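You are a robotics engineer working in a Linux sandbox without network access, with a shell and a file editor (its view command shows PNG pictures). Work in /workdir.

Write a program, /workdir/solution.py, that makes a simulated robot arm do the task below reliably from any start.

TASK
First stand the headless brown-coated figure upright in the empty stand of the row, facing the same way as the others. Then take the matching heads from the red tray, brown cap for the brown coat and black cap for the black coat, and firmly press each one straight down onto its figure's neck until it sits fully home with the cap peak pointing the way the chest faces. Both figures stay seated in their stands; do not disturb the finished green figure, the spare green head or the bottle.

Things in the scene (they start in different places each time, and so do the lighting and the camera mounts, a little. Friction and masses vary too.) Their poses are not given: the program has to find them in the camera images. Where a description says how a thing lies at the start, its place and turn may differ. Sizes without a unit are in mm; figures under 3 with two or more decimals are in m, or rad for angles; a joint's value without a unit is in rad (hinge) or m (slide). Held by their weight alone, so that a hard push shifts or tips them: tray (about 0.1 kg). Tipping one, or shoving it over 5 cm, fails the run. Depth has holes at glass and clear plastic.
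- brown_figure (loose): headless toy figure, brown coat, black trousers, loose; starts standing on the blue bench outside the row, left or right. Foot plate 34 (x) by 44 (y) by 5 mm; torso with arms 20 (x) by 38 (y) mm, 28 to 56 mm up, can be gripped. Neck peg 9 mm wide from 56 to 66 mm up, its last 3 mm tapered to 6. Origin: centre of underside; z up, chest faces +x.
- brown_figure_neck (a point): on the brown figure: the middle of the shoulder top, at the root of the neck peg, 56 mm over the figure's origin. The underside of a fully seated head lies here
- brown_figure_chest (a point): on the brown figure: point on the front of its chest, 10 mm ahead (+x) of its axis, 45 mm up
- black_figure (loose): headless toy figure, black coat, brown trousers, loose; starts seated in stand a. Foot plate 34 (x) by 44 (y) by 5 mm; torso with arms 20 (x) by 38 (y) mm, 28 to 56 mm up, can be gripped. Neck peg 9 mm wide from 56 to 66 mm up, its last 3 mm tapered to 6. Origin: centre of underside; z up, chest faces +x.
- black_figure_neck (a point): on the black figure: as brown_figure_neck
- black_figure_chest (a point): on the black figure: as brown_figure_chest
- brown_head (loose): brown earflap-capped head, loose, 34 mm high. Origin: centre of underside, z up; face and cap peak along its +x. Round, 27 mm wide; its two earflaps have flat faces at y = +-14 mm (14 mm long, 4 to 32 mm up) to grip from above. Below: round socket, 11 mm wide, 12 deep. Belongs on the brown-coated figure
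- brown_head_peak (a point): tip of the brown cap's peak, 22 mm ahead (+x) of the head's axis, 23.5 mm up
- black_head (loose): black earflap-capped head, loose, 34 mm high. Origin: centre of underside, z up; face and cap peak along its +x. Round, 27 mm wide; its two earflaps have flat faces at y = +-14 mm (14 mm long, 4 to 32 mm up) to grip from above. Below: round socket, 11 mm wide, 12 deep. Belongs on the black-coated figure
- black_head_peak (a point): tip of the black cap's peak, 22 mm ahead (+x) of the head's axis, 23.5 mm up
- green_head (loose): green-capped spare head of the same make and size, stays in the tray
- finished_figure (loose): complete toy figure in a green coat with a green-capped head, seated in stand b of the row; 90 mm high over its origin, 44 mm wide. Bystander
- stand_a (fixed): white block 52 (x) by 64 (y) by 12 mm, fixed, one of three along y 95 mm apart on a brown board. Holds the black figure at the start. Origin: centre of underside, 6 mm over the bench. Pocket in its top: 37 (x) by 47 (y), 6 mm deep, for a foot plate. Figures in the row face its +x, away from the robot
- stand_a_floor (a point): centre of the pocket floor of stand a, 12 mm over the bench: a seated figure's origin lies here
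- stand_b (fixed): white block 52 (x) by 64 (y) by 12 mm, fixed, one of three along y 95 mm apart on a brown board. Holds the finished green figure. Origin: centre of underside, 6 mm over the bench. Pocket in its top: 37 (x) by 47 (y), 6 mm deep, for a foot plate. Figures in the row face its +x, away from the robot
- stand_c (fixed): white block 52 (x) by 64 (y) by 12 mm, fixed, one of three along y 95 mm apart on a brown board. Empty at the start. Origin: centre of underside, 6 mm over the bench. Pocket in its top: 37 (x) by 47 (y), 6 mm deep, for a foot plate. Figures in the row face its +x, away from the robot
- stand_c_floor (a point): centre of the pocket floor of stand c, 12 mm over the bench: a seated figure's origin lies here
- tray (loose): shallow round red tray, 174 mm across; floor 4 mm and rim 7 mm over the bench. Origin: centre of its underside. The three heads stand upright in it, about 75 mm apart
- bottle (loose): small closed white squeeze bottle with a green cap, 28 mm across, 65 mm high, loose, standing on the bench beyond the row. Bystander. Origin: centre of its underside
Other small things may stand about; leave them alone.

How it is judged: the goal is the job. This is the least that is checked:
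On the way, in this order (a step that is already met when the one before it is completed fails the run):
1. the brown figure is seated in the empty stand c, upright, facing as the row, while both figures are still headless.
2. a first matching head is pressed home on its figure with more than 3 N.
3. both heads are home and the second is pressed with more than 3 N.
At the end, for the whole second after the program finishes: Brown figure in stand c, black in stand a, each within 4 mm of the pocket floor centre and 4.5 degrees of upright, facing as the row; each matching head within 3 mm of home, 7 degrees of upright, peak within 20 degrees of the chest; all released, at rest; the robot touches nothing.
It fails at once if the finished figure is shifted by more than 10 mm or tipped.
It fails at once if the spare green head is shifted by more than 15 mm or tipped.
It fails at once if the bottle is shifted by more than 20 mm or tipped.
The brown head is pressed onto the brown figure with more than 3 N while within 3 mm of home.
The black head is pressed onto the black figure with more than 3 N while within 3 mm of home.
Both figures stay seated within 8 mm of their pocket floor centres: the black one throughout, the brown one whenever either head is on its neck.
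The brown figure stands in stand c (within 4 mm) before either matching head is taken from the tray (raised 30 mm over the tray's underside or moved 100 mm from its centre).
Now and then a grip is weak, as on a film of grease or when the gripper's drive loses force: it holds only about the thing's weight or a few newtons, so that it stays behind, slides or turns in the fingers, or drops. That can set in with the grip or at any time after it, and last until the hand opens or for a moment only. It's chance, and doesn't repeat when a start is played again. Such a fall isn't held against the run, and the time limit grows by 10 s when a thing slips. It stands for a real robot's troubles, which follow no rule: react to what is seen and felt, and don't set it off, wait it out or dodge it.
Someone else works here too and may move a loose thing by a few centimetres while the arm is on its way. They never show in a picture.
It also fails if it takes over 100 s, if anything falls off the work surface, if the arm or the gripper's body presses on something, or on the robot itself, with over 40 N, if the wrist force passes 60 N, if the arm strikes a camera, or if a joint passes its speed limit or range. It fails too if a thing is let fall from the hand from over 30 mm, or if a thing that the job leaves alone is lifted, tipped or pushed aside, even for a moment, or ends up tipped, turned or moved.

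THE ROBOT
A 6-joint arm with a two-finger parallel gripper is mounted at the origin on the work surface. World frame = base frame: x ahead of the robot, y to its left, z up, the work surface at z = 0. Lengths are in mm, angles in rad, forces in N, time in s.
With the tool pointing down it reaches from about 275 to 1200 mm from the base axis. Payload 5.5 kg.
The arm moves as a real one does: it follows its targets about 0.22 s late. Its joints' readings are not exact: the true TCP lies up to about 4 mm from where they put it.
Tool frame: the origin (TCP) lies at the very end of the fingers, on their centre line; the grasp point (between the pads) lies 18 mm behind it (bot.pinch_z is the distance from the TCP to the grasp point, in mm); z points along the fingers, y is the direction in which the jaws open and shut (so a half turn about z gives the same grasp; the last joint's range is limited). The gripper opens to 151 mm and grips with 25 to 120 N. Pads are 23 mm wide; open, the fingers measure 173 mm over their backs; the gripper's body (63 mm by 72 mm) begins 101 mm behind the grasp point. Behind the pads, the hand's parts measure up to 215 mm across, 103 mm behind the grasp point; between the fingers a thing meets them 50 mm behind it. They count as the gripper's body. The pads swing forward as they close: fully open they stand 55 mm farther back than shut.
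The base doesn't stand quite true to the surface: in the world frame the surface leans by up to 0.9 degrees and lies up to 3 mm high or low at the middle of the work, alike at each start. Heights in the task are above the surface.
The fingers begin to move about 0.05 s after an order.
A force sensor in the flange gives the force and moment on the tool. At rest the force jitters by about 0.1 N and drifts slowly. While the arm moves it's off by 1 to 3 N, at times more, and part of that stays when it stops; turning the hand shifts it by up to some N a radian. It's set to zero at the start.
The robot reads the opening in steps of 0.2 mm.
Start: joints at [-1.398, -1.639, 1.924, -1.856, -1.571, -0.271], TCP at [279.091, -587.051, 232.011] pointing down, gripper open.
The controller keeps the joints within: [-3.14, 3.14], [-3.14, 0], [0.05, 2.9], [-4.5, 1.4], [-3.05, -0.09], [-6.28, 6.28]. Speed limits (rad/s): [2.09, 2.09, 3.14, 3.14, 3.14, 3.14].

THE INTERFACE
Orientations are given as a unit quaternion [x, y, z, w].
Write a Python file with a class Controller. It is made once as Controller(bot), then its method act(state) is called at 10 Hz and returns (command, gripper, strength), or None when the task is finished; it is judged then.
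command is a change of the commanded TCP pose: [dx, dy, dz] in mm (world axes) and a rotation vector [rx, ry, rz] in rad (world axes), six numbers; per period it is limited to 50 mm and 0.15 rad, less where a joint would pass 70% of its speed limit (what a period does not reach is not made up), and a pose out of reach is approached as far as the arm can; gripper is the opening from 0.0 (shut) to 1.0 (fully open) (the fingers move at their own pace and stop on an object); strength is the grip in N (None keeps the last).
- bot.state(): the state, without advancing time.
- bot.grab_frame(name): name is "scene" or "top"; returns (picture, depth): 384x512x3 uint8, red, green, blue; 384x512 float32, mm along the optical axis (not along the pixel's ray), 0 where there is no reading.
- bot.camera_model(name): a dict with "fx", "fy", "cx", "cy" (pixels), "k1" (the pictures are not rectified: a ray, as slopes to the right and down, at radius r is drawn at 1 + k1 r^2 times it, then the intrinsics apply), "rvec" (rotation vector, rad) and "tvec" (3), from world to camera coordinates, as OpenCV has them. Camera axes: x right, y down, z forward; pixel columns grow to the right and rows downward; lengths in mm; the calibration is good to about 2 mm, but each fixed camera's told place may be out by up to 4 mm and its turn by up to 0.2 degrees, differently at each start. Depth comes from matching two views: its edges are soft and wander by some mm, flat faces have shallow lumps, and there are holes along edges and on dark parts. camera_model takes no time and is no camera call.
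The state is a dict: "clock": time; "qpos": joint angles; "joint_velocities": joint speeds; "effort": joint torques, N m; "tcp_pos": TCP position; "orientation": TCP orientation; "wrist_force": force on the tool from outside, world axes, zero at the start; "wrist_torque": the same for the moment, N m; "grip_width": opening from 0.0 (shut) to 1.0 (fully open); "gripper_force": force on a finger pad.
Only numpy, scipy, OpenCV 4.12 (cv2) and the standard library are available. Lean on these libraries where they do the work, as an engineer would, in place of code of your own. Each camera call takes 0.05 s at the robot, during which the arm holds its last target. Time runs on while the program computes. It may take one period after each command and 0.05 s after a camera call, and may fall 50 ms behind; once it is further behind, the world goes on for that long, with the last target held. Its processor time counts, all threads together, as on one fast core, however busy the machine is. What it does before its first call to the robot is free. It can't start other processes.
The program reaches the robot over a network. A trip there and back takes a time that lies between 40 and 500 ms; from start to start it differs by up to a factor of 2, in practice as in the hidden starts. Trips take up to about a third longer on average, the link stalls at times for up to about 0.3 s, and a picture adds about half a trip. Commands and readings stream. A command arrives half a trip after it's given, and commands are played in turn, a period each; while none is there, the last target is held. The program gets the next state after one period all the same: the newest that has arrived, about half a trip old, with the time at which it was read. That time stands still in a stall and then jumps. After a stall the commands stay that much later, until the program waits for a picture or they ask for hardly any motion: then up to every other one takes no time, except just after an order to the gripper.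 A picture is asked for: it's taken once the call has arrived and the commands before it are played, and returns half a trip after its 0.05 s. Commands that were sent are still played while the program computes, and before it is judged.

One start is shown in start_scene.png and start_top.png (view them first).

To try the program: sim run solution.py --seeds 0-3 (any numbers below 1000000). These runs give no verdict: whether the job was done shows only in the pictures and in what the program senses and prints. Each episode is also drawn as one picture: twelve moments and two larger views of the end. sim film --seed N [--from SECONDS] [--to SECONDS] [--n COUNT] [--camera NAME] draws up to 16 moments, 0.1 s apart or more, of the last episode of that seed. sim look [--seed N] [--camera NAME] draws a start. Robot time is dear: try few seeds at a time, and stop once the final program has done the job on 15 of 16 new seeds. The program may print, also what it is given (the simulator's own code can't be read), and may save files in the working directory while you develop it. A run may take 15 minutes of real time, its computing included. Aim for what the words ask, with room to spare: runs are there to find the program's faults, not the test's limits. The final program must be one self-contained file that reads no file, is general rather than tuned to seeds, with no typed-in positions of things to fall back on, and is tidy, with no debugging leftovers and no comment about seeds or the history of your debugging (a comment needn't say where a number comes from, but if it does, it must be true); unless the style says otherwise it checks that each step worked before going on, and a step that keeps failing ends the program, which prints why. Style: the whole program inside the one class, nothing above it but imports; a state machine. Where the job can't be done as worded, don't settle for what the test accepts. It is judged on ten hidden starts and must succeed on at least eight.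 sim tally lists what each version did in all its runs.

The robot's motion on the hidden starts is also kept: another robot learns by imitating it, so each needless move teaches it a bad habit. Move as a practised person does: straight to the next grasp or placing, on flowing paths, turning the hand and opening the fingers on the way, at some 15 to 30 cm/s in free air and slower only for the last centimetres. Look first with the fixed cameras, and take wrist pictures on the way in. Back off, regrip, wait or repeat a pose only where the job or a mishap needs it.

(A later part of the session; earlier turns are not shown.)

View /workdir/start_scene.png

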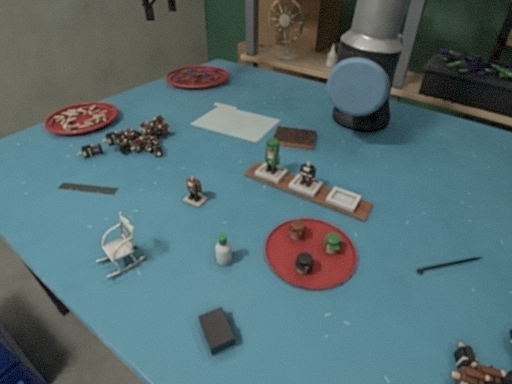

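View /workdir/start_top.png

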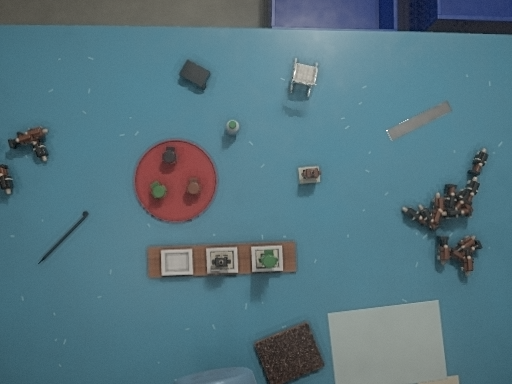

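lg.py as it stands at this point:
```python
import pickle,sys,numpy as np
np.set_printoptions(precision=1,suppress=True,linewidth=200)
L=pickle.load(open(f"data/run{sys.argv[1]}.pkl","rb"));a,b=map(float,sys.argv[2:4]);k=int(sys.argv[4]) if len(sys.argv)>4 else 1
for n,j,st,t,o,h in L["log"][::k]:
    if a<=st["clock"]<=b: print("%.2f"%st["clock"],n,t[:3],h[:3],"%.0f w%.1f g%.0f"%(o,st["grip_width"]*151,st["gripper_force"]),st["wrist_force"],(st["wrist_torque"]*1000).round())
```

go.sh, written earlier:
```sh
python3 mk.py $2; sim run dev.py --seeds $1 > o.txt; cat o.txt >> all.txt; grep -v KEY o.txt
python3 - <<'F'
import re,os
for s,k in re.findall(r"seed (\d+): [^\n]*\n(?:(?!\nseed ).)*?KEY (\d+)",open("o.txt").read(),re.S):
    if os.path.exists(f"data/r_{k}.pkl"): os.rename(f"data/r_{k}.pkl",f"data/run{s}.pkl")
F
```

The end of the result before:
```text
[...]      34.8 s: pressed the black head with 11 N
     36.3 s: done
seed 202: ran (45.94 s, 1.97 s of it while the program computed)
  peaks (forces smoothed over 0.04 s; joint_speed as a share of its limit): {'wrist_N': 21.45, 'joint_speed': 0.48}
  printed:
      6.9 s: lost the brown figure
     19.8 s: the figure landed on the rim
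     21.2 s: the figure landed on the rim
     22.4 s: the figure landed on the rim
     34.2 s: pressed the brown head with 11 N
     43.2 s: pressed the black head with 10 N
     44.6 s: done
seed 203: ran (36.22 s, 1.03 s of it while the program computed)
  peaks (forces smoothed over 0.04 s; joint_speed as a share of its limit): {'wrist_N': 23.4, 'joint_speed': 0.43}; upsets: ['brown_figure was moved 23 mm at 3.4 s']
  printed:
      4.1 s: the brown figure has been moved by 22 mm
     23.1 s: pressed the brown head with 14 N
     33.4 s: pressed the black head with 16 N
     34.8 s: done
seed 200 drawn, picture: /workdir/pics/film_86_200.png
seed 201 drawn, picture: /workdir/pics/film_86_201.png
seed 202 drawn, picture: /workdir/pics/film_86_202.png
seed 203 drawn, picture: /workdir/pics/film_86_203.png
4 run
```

```bash
cd /workdir && cat > ends.py <<'E'
import cv2,numpy as np,sys,glob,os
R=[]
for sd in sys.argv[1:]:
    a=cv2.imread(max(glob.glob(f"pics/film_*_{sd}.png"),key=os.path.getmtime))
    t=cv2.resize(a[880:1020,150:460],None,fx=3,fy=3,interpolation=cv2.INTER_CUBIC); s=cv2.resize(a[825:965,820:1060],None,fx=3,fy=3,interpolation=cv2.INTER_CUBIC)
    r=np.hstack([t,s]); cv2.putText(r,sd,(5,25),0,0.9,(0,255,255),2); R.append(r)
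cv2.imwrite("a.png",np.vstack(R))
E
python3 ends.py 200 201 202 203
```

View /workdir/a.png

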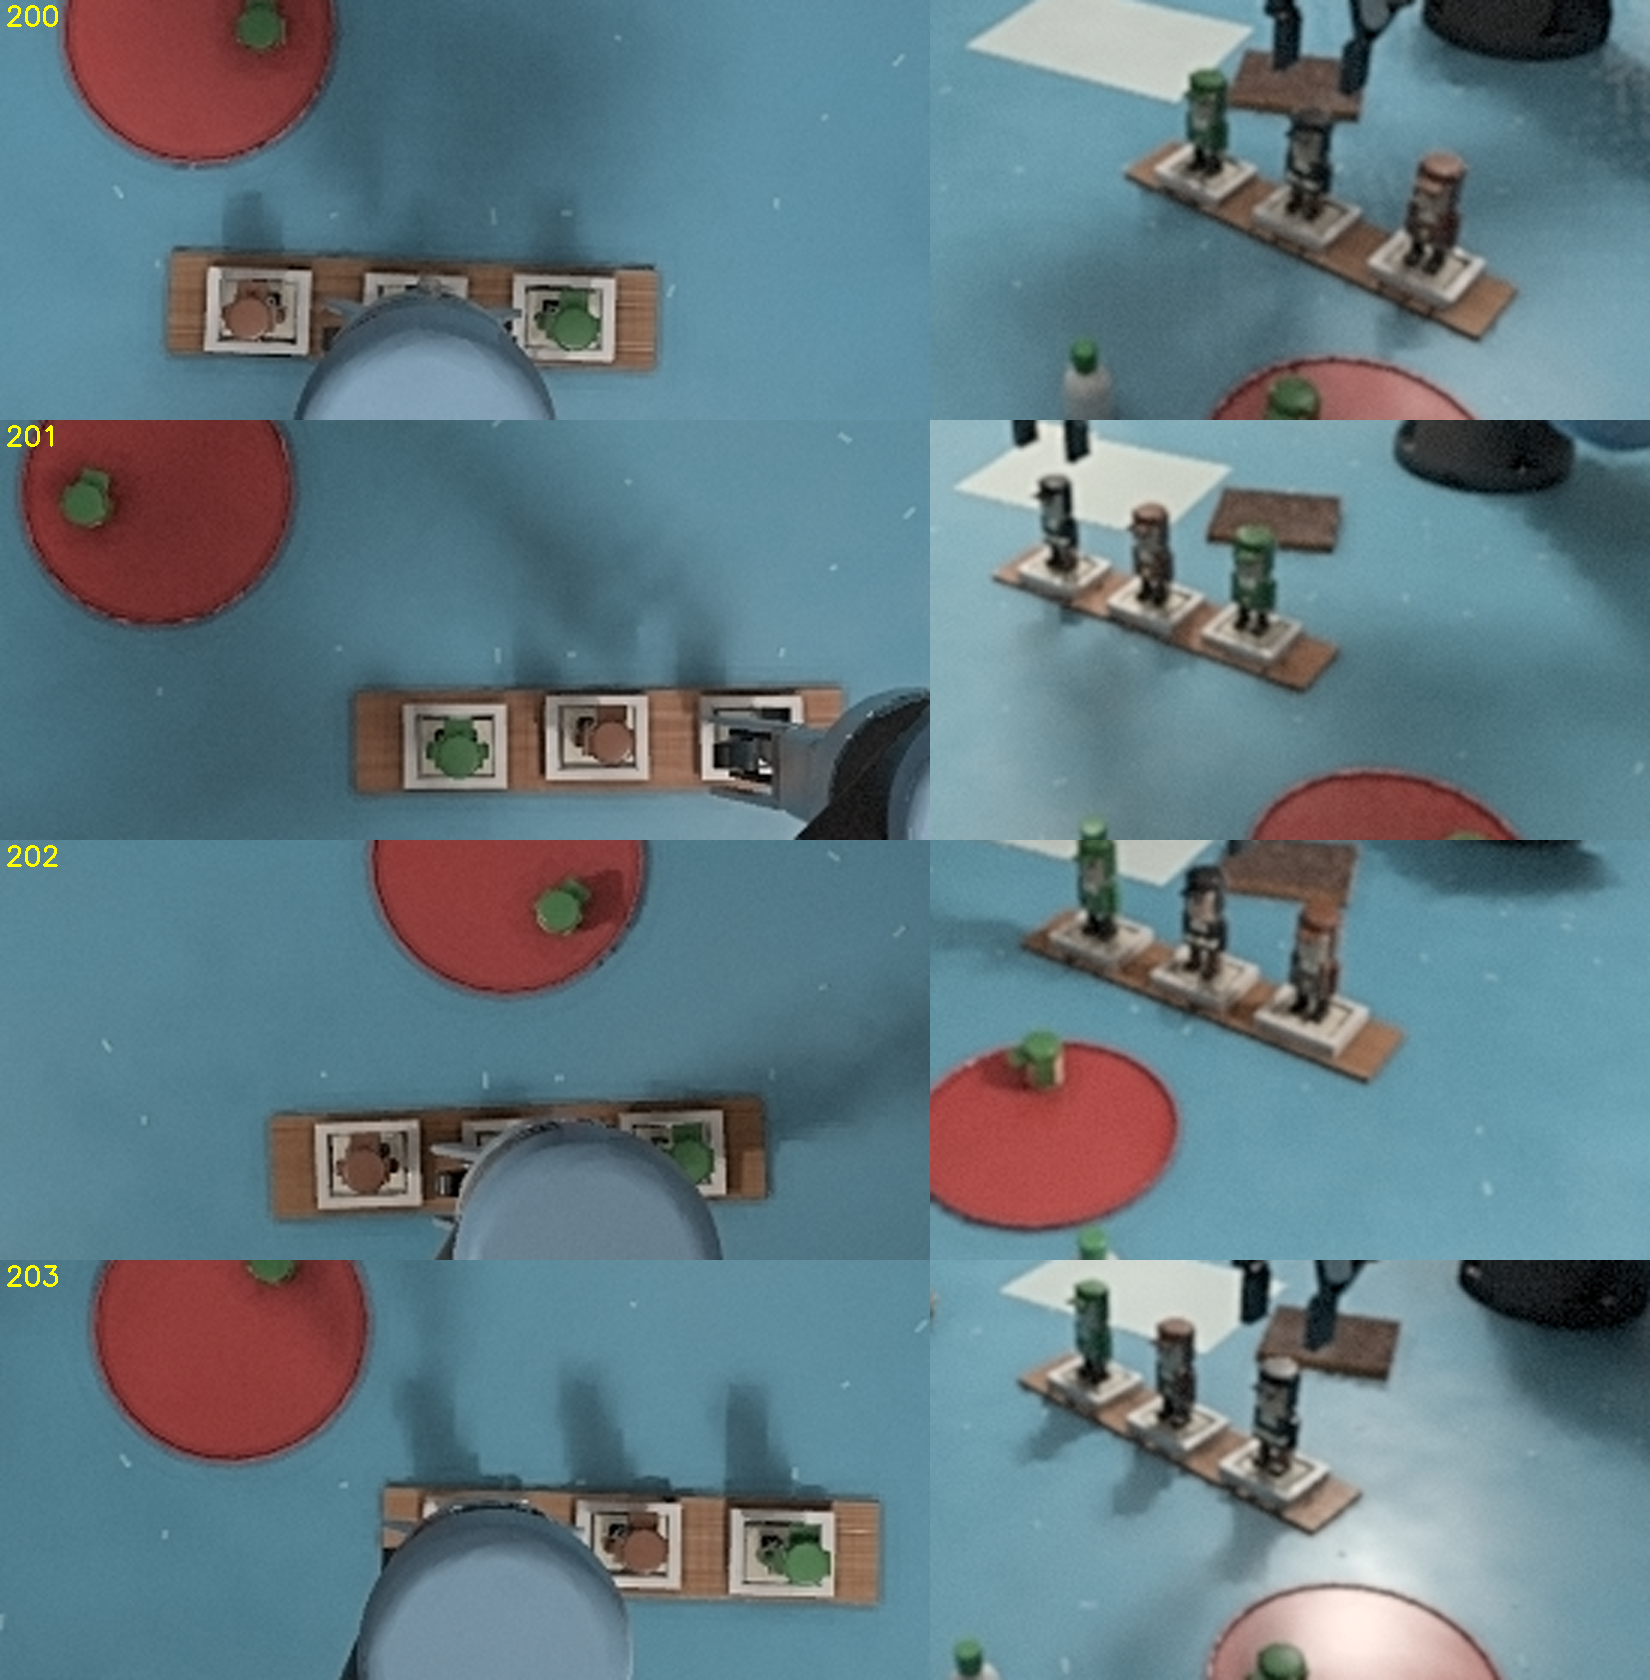

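```bash
cd /workdir && sim run solution.py --seeds 204-207 | grep -v drawn; python3 ends.py 204 205 206 207
```

View /workdir/a.png

```text
seed 204: ran (38.88 s, 0.92 s of it while the program computed)
  peaks (forces smoothed over 0.04 s; joint_speed as a share of its limit): {'wrist_N': 18.54, 'joint_speed': 0.46}
  printed:
     20.5 s: the black head landed on the peg's tip
     23.0 s: pressed the black head with 9 N
     27.5 s: the grip on the brown head is limp
     33.6 s: the brown head landed on the peg's tip
     36.1 s: pressed the brown head with 11 N
     37.5 s: done
seed 205: ran (46.79 s, 1.88 s of it while the program computed)
  peaks (forces smoothed over 0.04 s; joint_speed as a share of its limit): {'wrist_N': 20.7, 'joint_speed': 0.44}; upsets: ['brown_figure was moved 21 mm at 3.4 s']
  printed:
      4.2 s: the brown figure has been moved by 22 mm
      7.1 s: lost the brown figure
     30.1 s: the black head landed on the peg's tip
     32.6 s: pressed the black head with 9 N
     41.4 s: the brown head landed on the peg's tip
     44.0 s: pressed the brown head with 11 N
     45.4 s: done
seed 206: ran (43.58 s, 1.07 s of it while the program computed)
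  peaks (forces smoothed over 0.04 s; joint_speed as a share of its limit): {'wrist_N': 18.88, 'joint_speed': 0.55}; upsets: ['brown_figure was moved 22 mm at 3.7 s']
  printed:
      4.3 s: the brown figure has been moved by 22 mm
     12.2 s: the figure landed on the rim
     25.8 s: pressed the black head with 11 N
     39.4 s: the brown head slides in the fingers
     40.8 s: pressed the brown head with 10 N
     42.2 s: done
seed 207: ran (38.27 s, 1.07 s of it while the program computed)
  peaks (forces smoothed over 0.04 s; joint_speed as a share of its limit): {'wrist_N': 22.13, 'joint_speed': 0.51}; upsets: ['brown_figure was moved 16 mm at 4.4 s']
  printed:
      5.5 s: the brown figure has been moved by 17 mm
     24.8 s: pressed the black head with 9 N
     35.4 s: pressed the brown head with 12 N
     36.8 s: done
4 run
```

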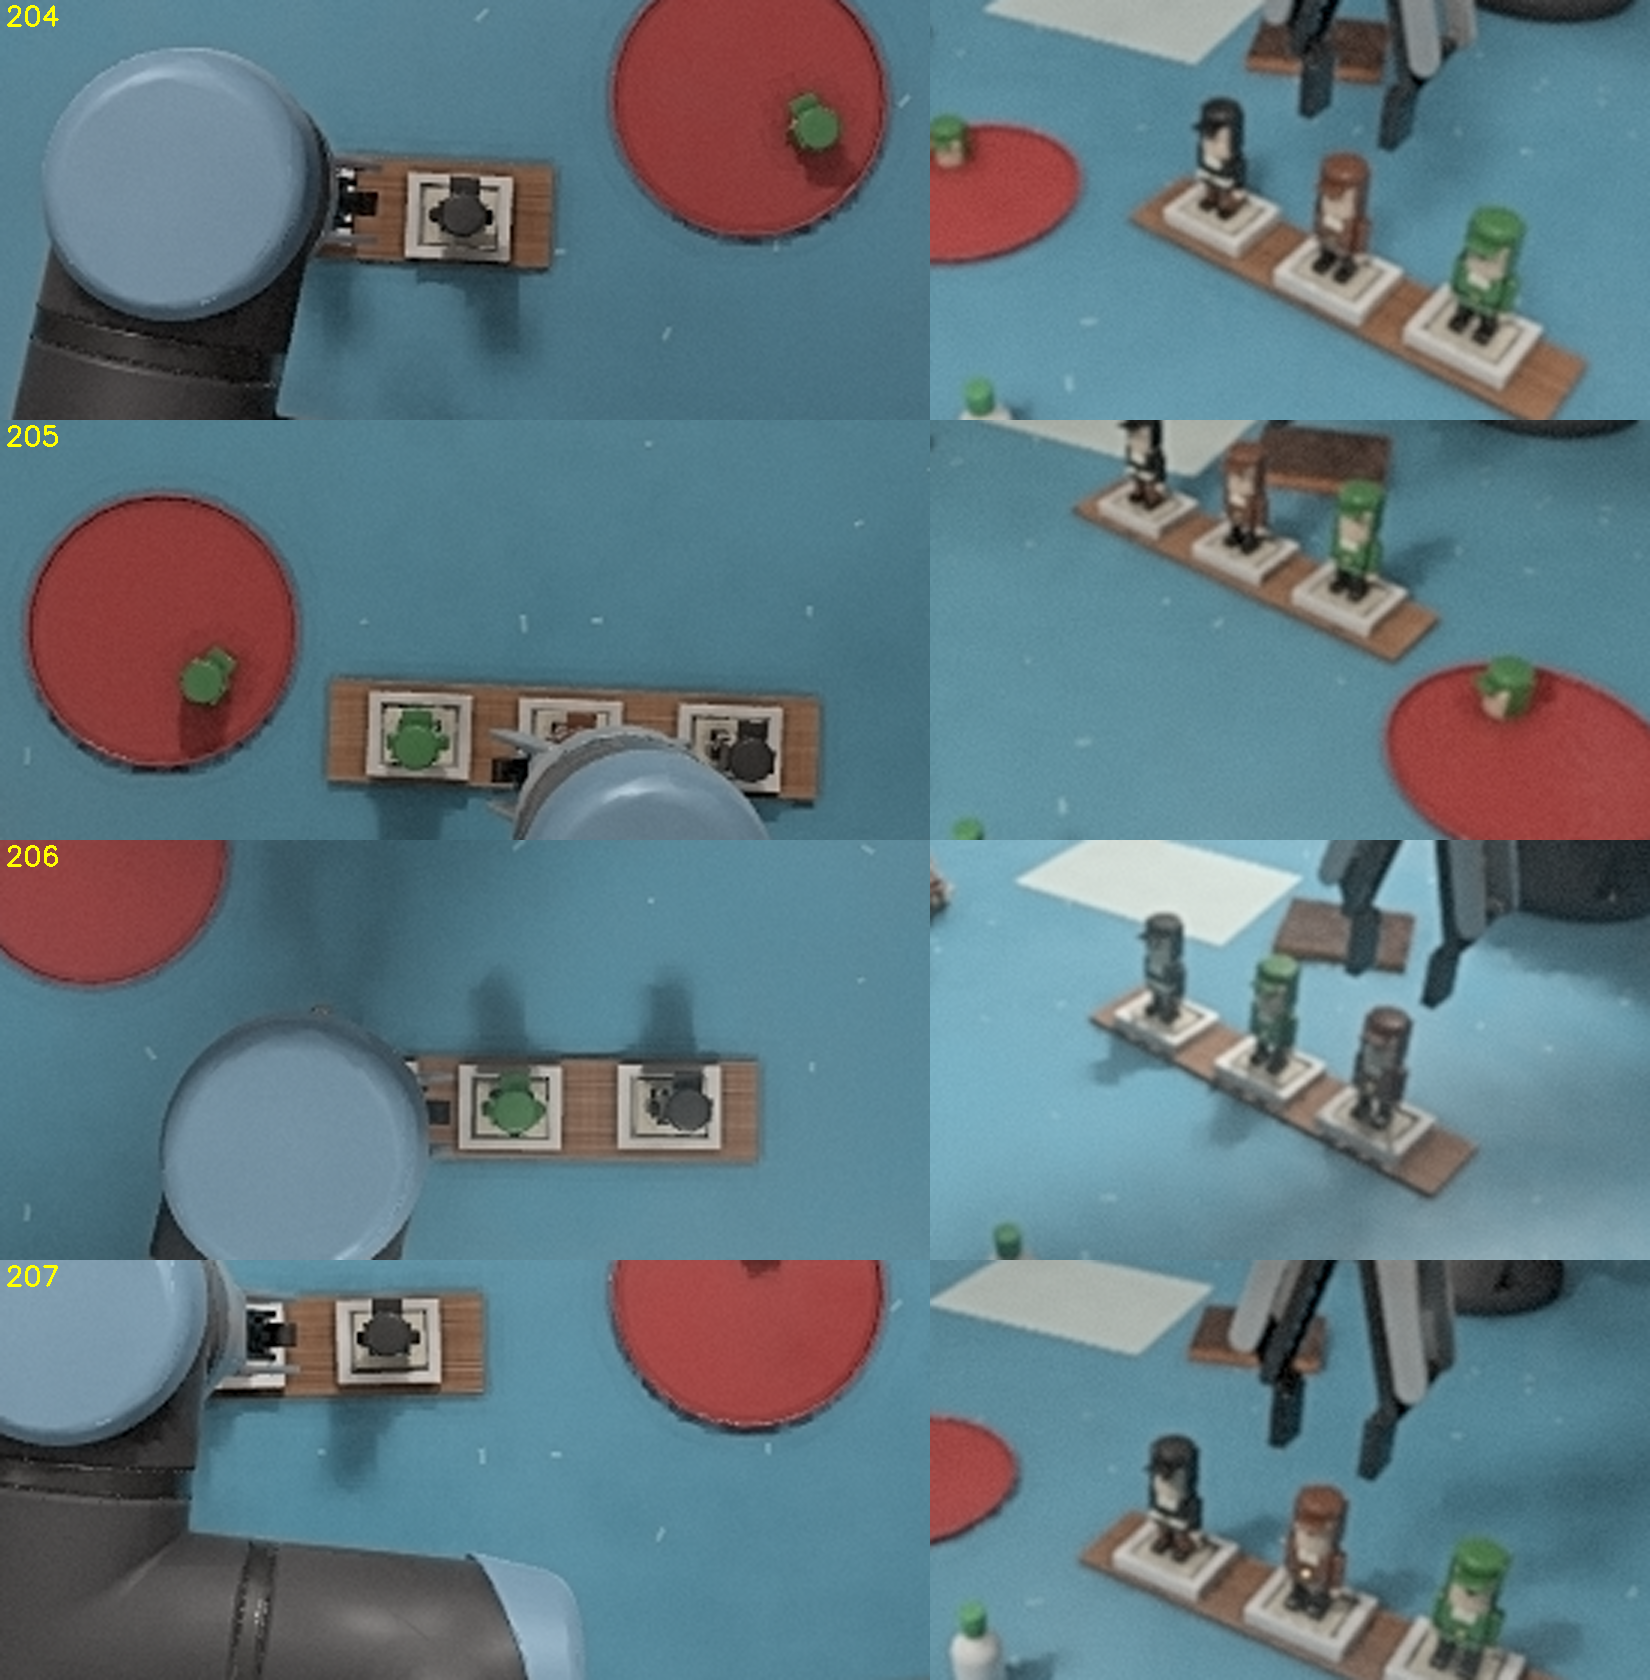

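```bash
cd /workdir && cp solution.py final_a.py && cp dbg_version.py solution.py && cat > h.py <<'E'

Dev=Controller
class Controller(Dev):
    def mount(s):
        j=s.job; print("head",j.thing.pose,"picked",j.picked_at,"shift",j.shift,"seat",s.seat(),"est",s.estimate*[1,1,1e3,1e3,1e3,1e3,1,1], "stand", s.things[j.name.replace("head","stand")].pose)
        return (yield from Base.mount(s))
E
bash go.sh 204 h.py | grep -v drawn; cp final_a.py solution.py; python3 lg.py 204 18 24 1
```

```text
seed 204: ran (33.56 s, 0.92 s of it while the program computed)
  peaks (forces smoothed over 0.04 s; joint_speed as a share of its limit): {'wrist_N': 15.73, 'joint_speed': 0.46}
  printed:
      0.3 s: register [-1.87 -0.24 -0.  ] [ 0.16 -0.51 -0.17 -0.31 -0.28 -0.23  1.21  0.5  -0.24  1.33]
      0.3 s: facing -0.99 -0.52
      5.0 s: fingers [ 1.47 -3.27  3.47  0.  ] 4.22 lag [-0.21 -0.12  2.09  0.  ]
      5.0 s:    obs -3.59 surprise -3.59 sd 5.04
      5.0 s: track [0. 0.] 0.35 248
      6.5 s:    obs 3.41 surprise -0.12 sd 10.06
      9.4 s: plate [5.05 2.7  0.   0.  ] 1.87
      9.4 s:    obs -3.33 surprise 0.31 sd 1.36
      9.4 s:    obs 6.62 surprise 6.26 sd 4.97
     12.8 s: contact True 12.33 9.0 False g32
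     12.8 s:    obs -0.33 surprise -0.24 sd 0.58
     12.8 s:    obs 6.87 surprise -0.12 sd 1.19
     12.8 s:    obs -0.21 surprise 0.18 sd 1.11
     12.9 s: placed [ 0.43 -0.18] est [ 6.93 -0.83 -0.    0.    0.   -0.    0.48 -0.26]
     14.3 s: margin scene [0.   0.37 0.14 0.36 0.28]
     14.3 s: facing 0.88 0.55
     16.4 s: fingers [ 7.31 -1.19  7.57  0.  ] 2.18 lag [-0.19  0.48  2.09  0.  ]
     16.4 s:    obs -6.20 surprise -0.53 sd 1.16
     16.4 s: track [-0.5 -0.5] 0.15 170
    head [ 580.26 -183.64    4.      0.09] picked [ 573.21 -182.71   15.      0.09] shift -0.4463113236730263 seat [525.44 -37.22  68.    -0.05] est [ 7.01 -0.88 -0.02 -0.23  0.05  0.29  0.5  -0.25] stand [525.83 -37.35   0.    -0.05]
     21.8 s: contact True 68.38 9.2 False g31
     21.8 s: pressed the black head with 9 N
     23.1 s: cap 20 [101.49 101.63 102.01]
     24.8 s: fingers [ 6.77 -0.74  7.56  0.  ] 2.31 lag [-0.34  0.38  1.96 -0.  ]
     24.8 s:    obs -5.95 surprise 0.35 sd 1.17
     24.8 s: track [-0.5 -0.5] 0.18 195
    head [ 648.03 -218.53    4.      0.02] picked [ 641.06 -217.62   15.      0.02] shift -0.4681917476826921 seat [537.62  60.64  68.    -0.05] est [ 6.96 -0.87 -0.08 -0.06  0.07  0.17  0.5  -0.26] stand [537.19  60.84   0.    -0.05]
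     30.8 s: contact True 68.37 10.5 False g31
     30.8 s: pressed the brown head with 10 N
     32.1 s: cap 32 [100.05 100.71 101.01]
     32.2 s: done
1 run
18.02 carry [ 572.6 -181.    51.2] [ 573.3 -182.8   16. ] 0 w26.6 g30 [ 0.5 -0.7 -0.3] [-8. 30.  3.]
18.12 carry [ 569.5 -172.6   70.2] [ 573.  -182.6   19. ] 0 w26.6 g30 [ 0.5 -0.6 -2. ] [17. -9.  8.]
18.22 carry [ 563.  -155.3   89. ] [ 573.  -182.5   26.8] 0 w26.6 g30 [ 0.8  0.1 -1.6] [  2. -14.  14.]
18.32 carry [ 554.2 -131.6  104.4] [ 572.7 -181.3   39.7] 0 w26.6 g30 [ 1.1 -2.1 -0.4] [-121.  -72.   16.]
18.42 carry [ 544.9 -106.6  113.3] [ 571.1 -176.4   56.1] 0 w26.6 g30 [ 2.3 -2.   0.1] [-222.  -68.    6.]
18.52 carry [535.7 -81.6 116.1] [ 567.2 -165.    73.9] 0 w26.6 g30 [ 2.4 -2.7 -1.1] [-218. -104.   18.]
18.62 carry [527.3 -59.  116.2] [ 560.9 -147.2   90.6] 0 w26.6 g30 [ 0.6 -0.9  0.6] [-144.  -90.   17.]
18.72 carry [521.6 -43.7 115.7] [ 552.9 -125.2  103.3] 0 w26.6 g30 [ 0.7 -1.7  0.5] [-73. -35.   8.]
18.82 carry [519.2 -37.2 110.2] [ 544.1 -101.4  110.9] 0 w26.6 g30 [ 1.7 -1.1  0.2] [16. -1. 15.]
18.92 carry [518.9 -36.4 103. ] [535.5 -78.4 114.3] 0 w26.6 g30 [ 0.9 -0.6  0. ] [126.  43.  16.]
19.02 carry [518.9 -36.4 101.2] [528.3 -59.6 115.1] 0 w26.6 g30 [0.5 0.4 0.4] [182.  81.  15.]
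19.12 mount [518.9 -36.4 100.4] [523.4 -47.1 112.6] 0 w26.6 g30 [ 0.4  0.7 -0. ] [201.  69.  20.]
19.22 mount [518.9 -36.4  96.5] [520.7 -40.7 107.9] 0 w26.6 g30 [ 0.3 -1.  -0. ] [113.  58.   5.]
19.32 mount [518.9 -36.4  92.6] [519.5 -38.  104.2] 0 w26.6 g30 [-0.4 -0.9 -0.1] [37. 45.  4.]
19.42 mount [518.9 -36.4  91.7] [519.1 -37.  101.7] 0 w26.6 g30 [-0.1 -0.5  0.1] [31. 36. -2.]
19.52 mount [518.9 -36.4  91.7] [519.  -36.6  98.9] 0 w26.6 g30 [-0.1 -0.2  0.6] [-2. 29.  1.]
19.62 mount [518.9 -36.4  91.7] [518.9 -36.4  95.7] 0 w26.6 g30 [ 0.6 -0.8 -0. ] [-22.  14.   6.]
19.72 mount [518.9 -36.4  90.7] [518.8 -36.4  93.5] 0 w26.6 g30 [ 0.3 -0.8 -0.2] [ 0. -9. 12.]
19.82 mount [518.9 -36.4  89.6] [518.8 -36.3  92.4] 0 w26.6 g30 [ 0.3 -1.   0.1] [-5.  4. -0.]
19.92 mount [518.9 -36.4  89.1] [518.8 -36.3  91.9] 0 w26.6 g30 [ 0.4 -0.6  0.7] [13.  3.  7.]
20.02 mount [518.9 -36.4  88.5] [518.9 -36.4  91.3] 0 w26.6 g30 [ 0.7 -0.5  0.7] [13. 10. 10.]
20.12 mount [518.9 -36.4  88.3] [518.9 -36.4  90.4] 0 w26.6 g30 [ 0.5 -0.6  0.5] [ 2. -8. 12.]
20.22 mount [518.9 -36.4  88.3] [518.9 -36.4  89.6] 0 w26.6 g30 [ 0.6 -0.7  0.9] [-8. -1. 15.]
20.32 mount [518.9 -36.4  88.2] [518.9 -36.4  89.1] 0 w26.6 g30 [ 0.3 -0.5  0.9] [13. 16.  5.]
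20.42 mount [518.9 -36.4  87. ] [518.8 -36.3  88.6] 0 w26.6 g30 [ 0.1 -0.2  0.7] [39. 61.  1.]
20.52 mount [518.9 -36.4  85.8] [518.8 -36.3  88.4] 0 w26.6 g30 [ 0.2 -0.   1. ] [54. 52.  5.]
20.62 mount [518.9 -36.4  85.4] [518.9 -36.4  88.2] 0 w26.6 g30 [-0.2 -0.   1.2] [45. 42. 11.]
20.72 mount [518.9 -36.4  84.8] [518.9 -36.4  87.6] 0 w26.6 g30 [ 0.5 -0.   0.8] [52. 38. 12.]
20.82 mount [518.9 -36.4  83.9] [518.9 -36.4  86.7] 0 w26.6 g30 [ 0.1 -0.1  0.2] [49. 36.  4.]
20.92 mount [518.9 -36.4  83.1] [518.8 -36.3  85.9] 0 w26.6 g30 [ 0.8 -0.3  0.2] [44.  4. 15.]
21.02 mount [518.9 -36.4  82.5] [518.9 -36.3  85.3] 0 w26.6 g30 [ 0.4 -1.   0.3] [23.  8.  9.]
21.12 mount [518.9 -36.4  81.7] [518.8 -36.3  84.5] 0 w26.6 g30 [ 0.4 -0.6  0.1] [35. 24. 15.]
21.22 mount [518.9 -36.4  80.9] [518.8 -36.3  83.7] 0 w26.6 g30 [ 0.5 -0.1  0.2] [66. 29.  4.]
21.32 mount [518.9 -36.4  80.2] [518.8 -36.3  83. ] 0 w26.6 g30 [ 0.6  0.1 -0. ] [64. 19. 11.]
21.42 mount [518.9 -36.4  79.5] [518.9 -36.3  82.3] 0 w26.6 g30 [ 0.2 -0.2  0.6] [50. 27. 17.]
21.52 mount [518.9 -36.4  78.7] [518.9 -36.3  81.5] 0 w26.6 g30 [-0.1 -0.3  0.9] [31. 37.  1.]
21.62 mount [518.9 -36.4  78.3] [518.9 -36.3  80.8] 0 w26.6 g30 [ 0.5 -0.9  0.1] [33. 19. 19.]
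21.71 mount [518.9 -36.4  78.3] [518.8 -36.3  80.1] 0 w26.6 g30 [ 0.8 -0.9  0.3] [22. 26. 14.]
21.82 press [518.9 -36.4  79.4] [519.1 -36.4  79.6] 0 w26.6 g31 [-0.9  0.7  9.3] [290. 624.   5.]
21.92 release [518.9 -36.4  79.5] [519.5 -36.6  79.5] 44 w26.6 g32 [-2.4  1.4 15.3] [ 522. 1080.  -17.]
22.02 release [518.9 -36.4  79.5] [519.7 -36.7  79.6] 44 w26.6 g32 [-2.5  2.  15. ] [ 531. 1087.  -12.]
22.12 release [518.9 -36.4  80.3] [519.  -36.4  79.2] 44 w36.9 g0 [0.1 0.1 0.8] [44. 53.  9.]
22.22 release [518.9 -36.4  85.1] [518.9 -36.4  79.3] 44 w44.0 g0 [ 0.  -0.2  0.8] [18.  7. -3.]
22.32 release [518.9 -36.4  94.8] [518.9 -36.4  79.5] 44 w44.0 g0 [-0.1  0.1  0.2] [26. 20.  3.]
22.42 release [518.9 -36.4 106.7] [518.8 -36.3  80.1] 44 w44.0 g0 [ 0.6 -0.3 -0.4] [16. -3. 10.]
22.52 release [518.9 -36.4 116.5] [518.7 -36.3  82.9] 44 w44.0 g0 [ 0.4 -0.7 -0.5] [ 7. 10.  4.]
22.62 release [518.9 -36.4 121.2] [518.7 -36.3  89.2] 44 w44.0 g0 [ 1.4 -0.7 -0.2] [ 7.  2. 11.]
22.72 release [518.9 -36.4 122. ] [518.9 -36.4  98.3] 44 w44.0 g0 [ 0.3 -1.   0.7] [25. 14. -8.]
22.82 check [518.9 -36.4 122. ] [519.1 -36.4 107.9] 44 w44.0 g0 [ 0.6 -0.   1.1] [ 22. -12.  13.]
22.92 approach [519.1 -36.7 122. ] [519.  -36.4 120.4] 50 w44.0 g0 [ 0.4 -0.9  1.4] [ 1. 10.  0.]
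23.18 approach [521.8 -40.7 122. ] [519.  -36.4 121.4] 50 w44.0 g0 [ 0.2 -0.1 -0.9] [27.  2.  9.]
23.27 approach [529.4 -52.  122. ] [518.9 -36.4 121.8] 50 w49.9 g0 [ 0.1 -0.3 -0.5] [28.  7.  2.]
23.38 approach [541.7 -70.3 122. ] [519.2 -36.8 121.9] 50 w50.1 g0 [ 0.2  0.2 -0.4] [98. 61.  9.]
23.48 approach [556.3 -91.9 122. ] [520.8 -39.2 122. ] 50 w50.1 g0 [0.2 0.7 0.1] [189. 105.   6.]
23.57 approach [ 571.  -113.7  122. ] [525.6 -46.2 122. ] 50 w50.1 g0 [-0.6  0.3 -0.1] [223. 167.  -2.]
23.67 approach [ 585.7 -135.5  122. ] [533.5 -57.7 122.1] 50 w50.1 g0 [-0.7  1.1 -0.4] [181. 129.   5.]
23.77 approach [ 600.3 -157.3  122. ] [546.4 -76.3 122.3] 50 w50.1 g0 [ 1.   1.8 -1. ] [113.  77.  -5.]
23.88 approach [ 615. -179.  121.] [560.  -96.3 122.4] 50 w50.1 g0 [-0.3 -1.   0.6] [59. 57. -2.]
23.98 approach [ 628.1 -198.5  114.9] [ 574.2 -117.4  122.5] 50 w50.1 g0 [ 0.3 -0.1 -0.2] [43.  8.  1.]
```

```bash
cd /workdir && cat > hb.py <<'E'
import pickle,glob,numpy as np
np.set_printoptions(precision=2,suppress=True,linewidth=200)
for f in sorted(glob.glob("data/run*.pkl"),key=lambda f:int(f[8:-4])):
    L=pickle.load(open(f,"rb"))["log"]
    for name in("brown head","black head"):
        r=[(h[2],*st["wrist_torque"][:2],st["wrist_force"][2],h[3]) for n,j,st,tg,op,h in L if j==name and n in("insert","mount")]
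        g=[h for n,j,st,tg,op,h in L if j==name and n=="grasp"]
        if len(r)<12: continue
        r=np.array(r); z=r[:,0]-r[-1,0]
        a=r[(z>10.3)&(z<14)]; b=r[(z>1.5)&(z<9)]
        if len(a) and len(b):
            d=(b.mean(0)-np.median(a,0))[1:3]/0.33
            print(f[5:-4],name,"F on head",np.array([-d[1],d[0]]),"pick",g[-1][:2].round(),"turn %.2f"%(r[-1,4]-g[-1][3]))
E
python3 hb.py
```

```text
run0 brown head F on head [ 0.02 -0.06] pick [670. -28.] turn 0.82
run0 black head F on head [-0.08 -0.09] pick [630. -99.] turn -0.23
run1 brown head F on head [-0.   -0.01] pick [633. -77.] turn 1.41
run1 black head F on head [-0.05  0.11] pick [ 674. -137.] turn -1.09
run2 brown head F on head [-0.02 -0.01] pick [ 665. -106.] turn -0.05
run2 black head F on head [0.02 0.01] pick [705. -37.] turn -2.90
run3 brown head F on head [0.01 0.02] pick [682.  66.] turn 0.06
run3 black head F on head [-0.1  -0.01] pick [610.  45.] turn 0.09
run4 brown head F on head [-0.12 -0.02] pick [ 588. -170.] turn -0.09
run4 black head F on head [ 0.03 -0.02] pick [ 664. -139.] turn -0.42
run5 brown head F on head [-0.12 -0.08] pick [ 621. -196.] turn -0.26
run5 black head F on head [-0.16  0.19] pick [ 591. -121.] turn -0.64
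run11 brown head F on head [0.01 0.01] pick [567. -19.] turn 2.93
run12 black head F on head [-0.02  0.11] pick [569.  -8.] turn -0.13
run13 brown head F on head [0.02 0.01] pick [592. -82.] turn 0.13
run30 brown head F on head [ 0.08 -0.02] pick [606.  21.] turn -2.14
run30 black head F on head [-0.08  0.07] pick [602. -38.] turn -3.06
run31 brown head F on head [-0.14  0.1 ] pick [567. 151.] turn 2.10
run31 black head F on head [-0.02  0.01] pick [642. 197.] turn -0.15
run32 brown head F on head [-0.08 -0.09] pick [ 676. -165.] turn 0.35
run32 black head F on head [-0.17 -0.04] pick [ 600. -185.] turn 0.16
run33 brown head F on head [ 0.07 -0.01] pick [578. 222.] turn -1.27
run33 black head F on head [0. 0.] pick [592. 285.] turn -2.70
run35 brown head F on head [0.05 0.04] pick [ 555. -184.] turn 2.66
run35 black head F on head [0.   0.04] pick [ 514. -121.] turn 0.14
run204 brown head F on head [-0.07 -0.  ] pick [ 641. -218.] turn -0.07
run204 black head F on head [-0.08  0.12] pick [ 573. -183.] turn -0.14
```

```bash
cd /workdir && cmp solution.py final_a.py && sim run solution.py --seeds 208-211 | grep -v drawn; python3 ends.py 208 209 210 211
```

View /workdir/a.png

```text
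seed 208: ran (37.78 s, 0.87 s of it while the program computed)
  peaks (forces smoothed over 0.04 s; joint_speed as a share of its limit): {'wrist_N': 33.36, 'joint_speed': 0.58}
  printed:
     11.3 s: the figure landed on the rim
     24.3 s: pressed the black head with 11 N
     34.9 s: pressed the brown head with 12 N
     36.4 s: done
seed 209: ran (38.51 s, 0.98 s of it while the program computed)
  peaks (forces smoothed over 0.04 s; joint_speed as a share of its limit): {'wrist_N': 17.36, 'joint_speed': 0.36}
  printed:
     21.8 s: pressed the brown head with 10 N
     35.7 s: pressed the black head with 10 N
     37.1 s: done
seed 210: ran (34.37 s, 0.99 s of it while the program computed)
  peaks (forces smoothed over 0.04 s; joint_speed as a share of its limit): {'wrist_N': 19.32, 'joint_speed': 0.33}; upsets: ['brown_figure was moved 23 mm at 3.8 s']
  printed:
      4.5 s: the brown figure has been moved by 23 mm
     20.3 s: the black head landed on the peg's tip
     22.8 s: pressed the black head with 10 N
     31.6 s: pressed the brown head with 9 N
     33.0 s: done
seed 211: ran (35.82 s, 0.84 s of it while the program computed)
  peaks (forces smoothed over 0.04 s; joint_speed as a share of its limit): {'wrist_N': 17.07, 'joint_speed': 0.4}; upsets: ['brown_figure was moved 22 mm at 4.1 s']
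  printed:
      4.8 s: the brown figure has been moved by 22 mm
     22.4 s: pressed the black head with 11 N
     33.0 s: pressed the brown head with 12 N
     34.4 s: done
4 run
```

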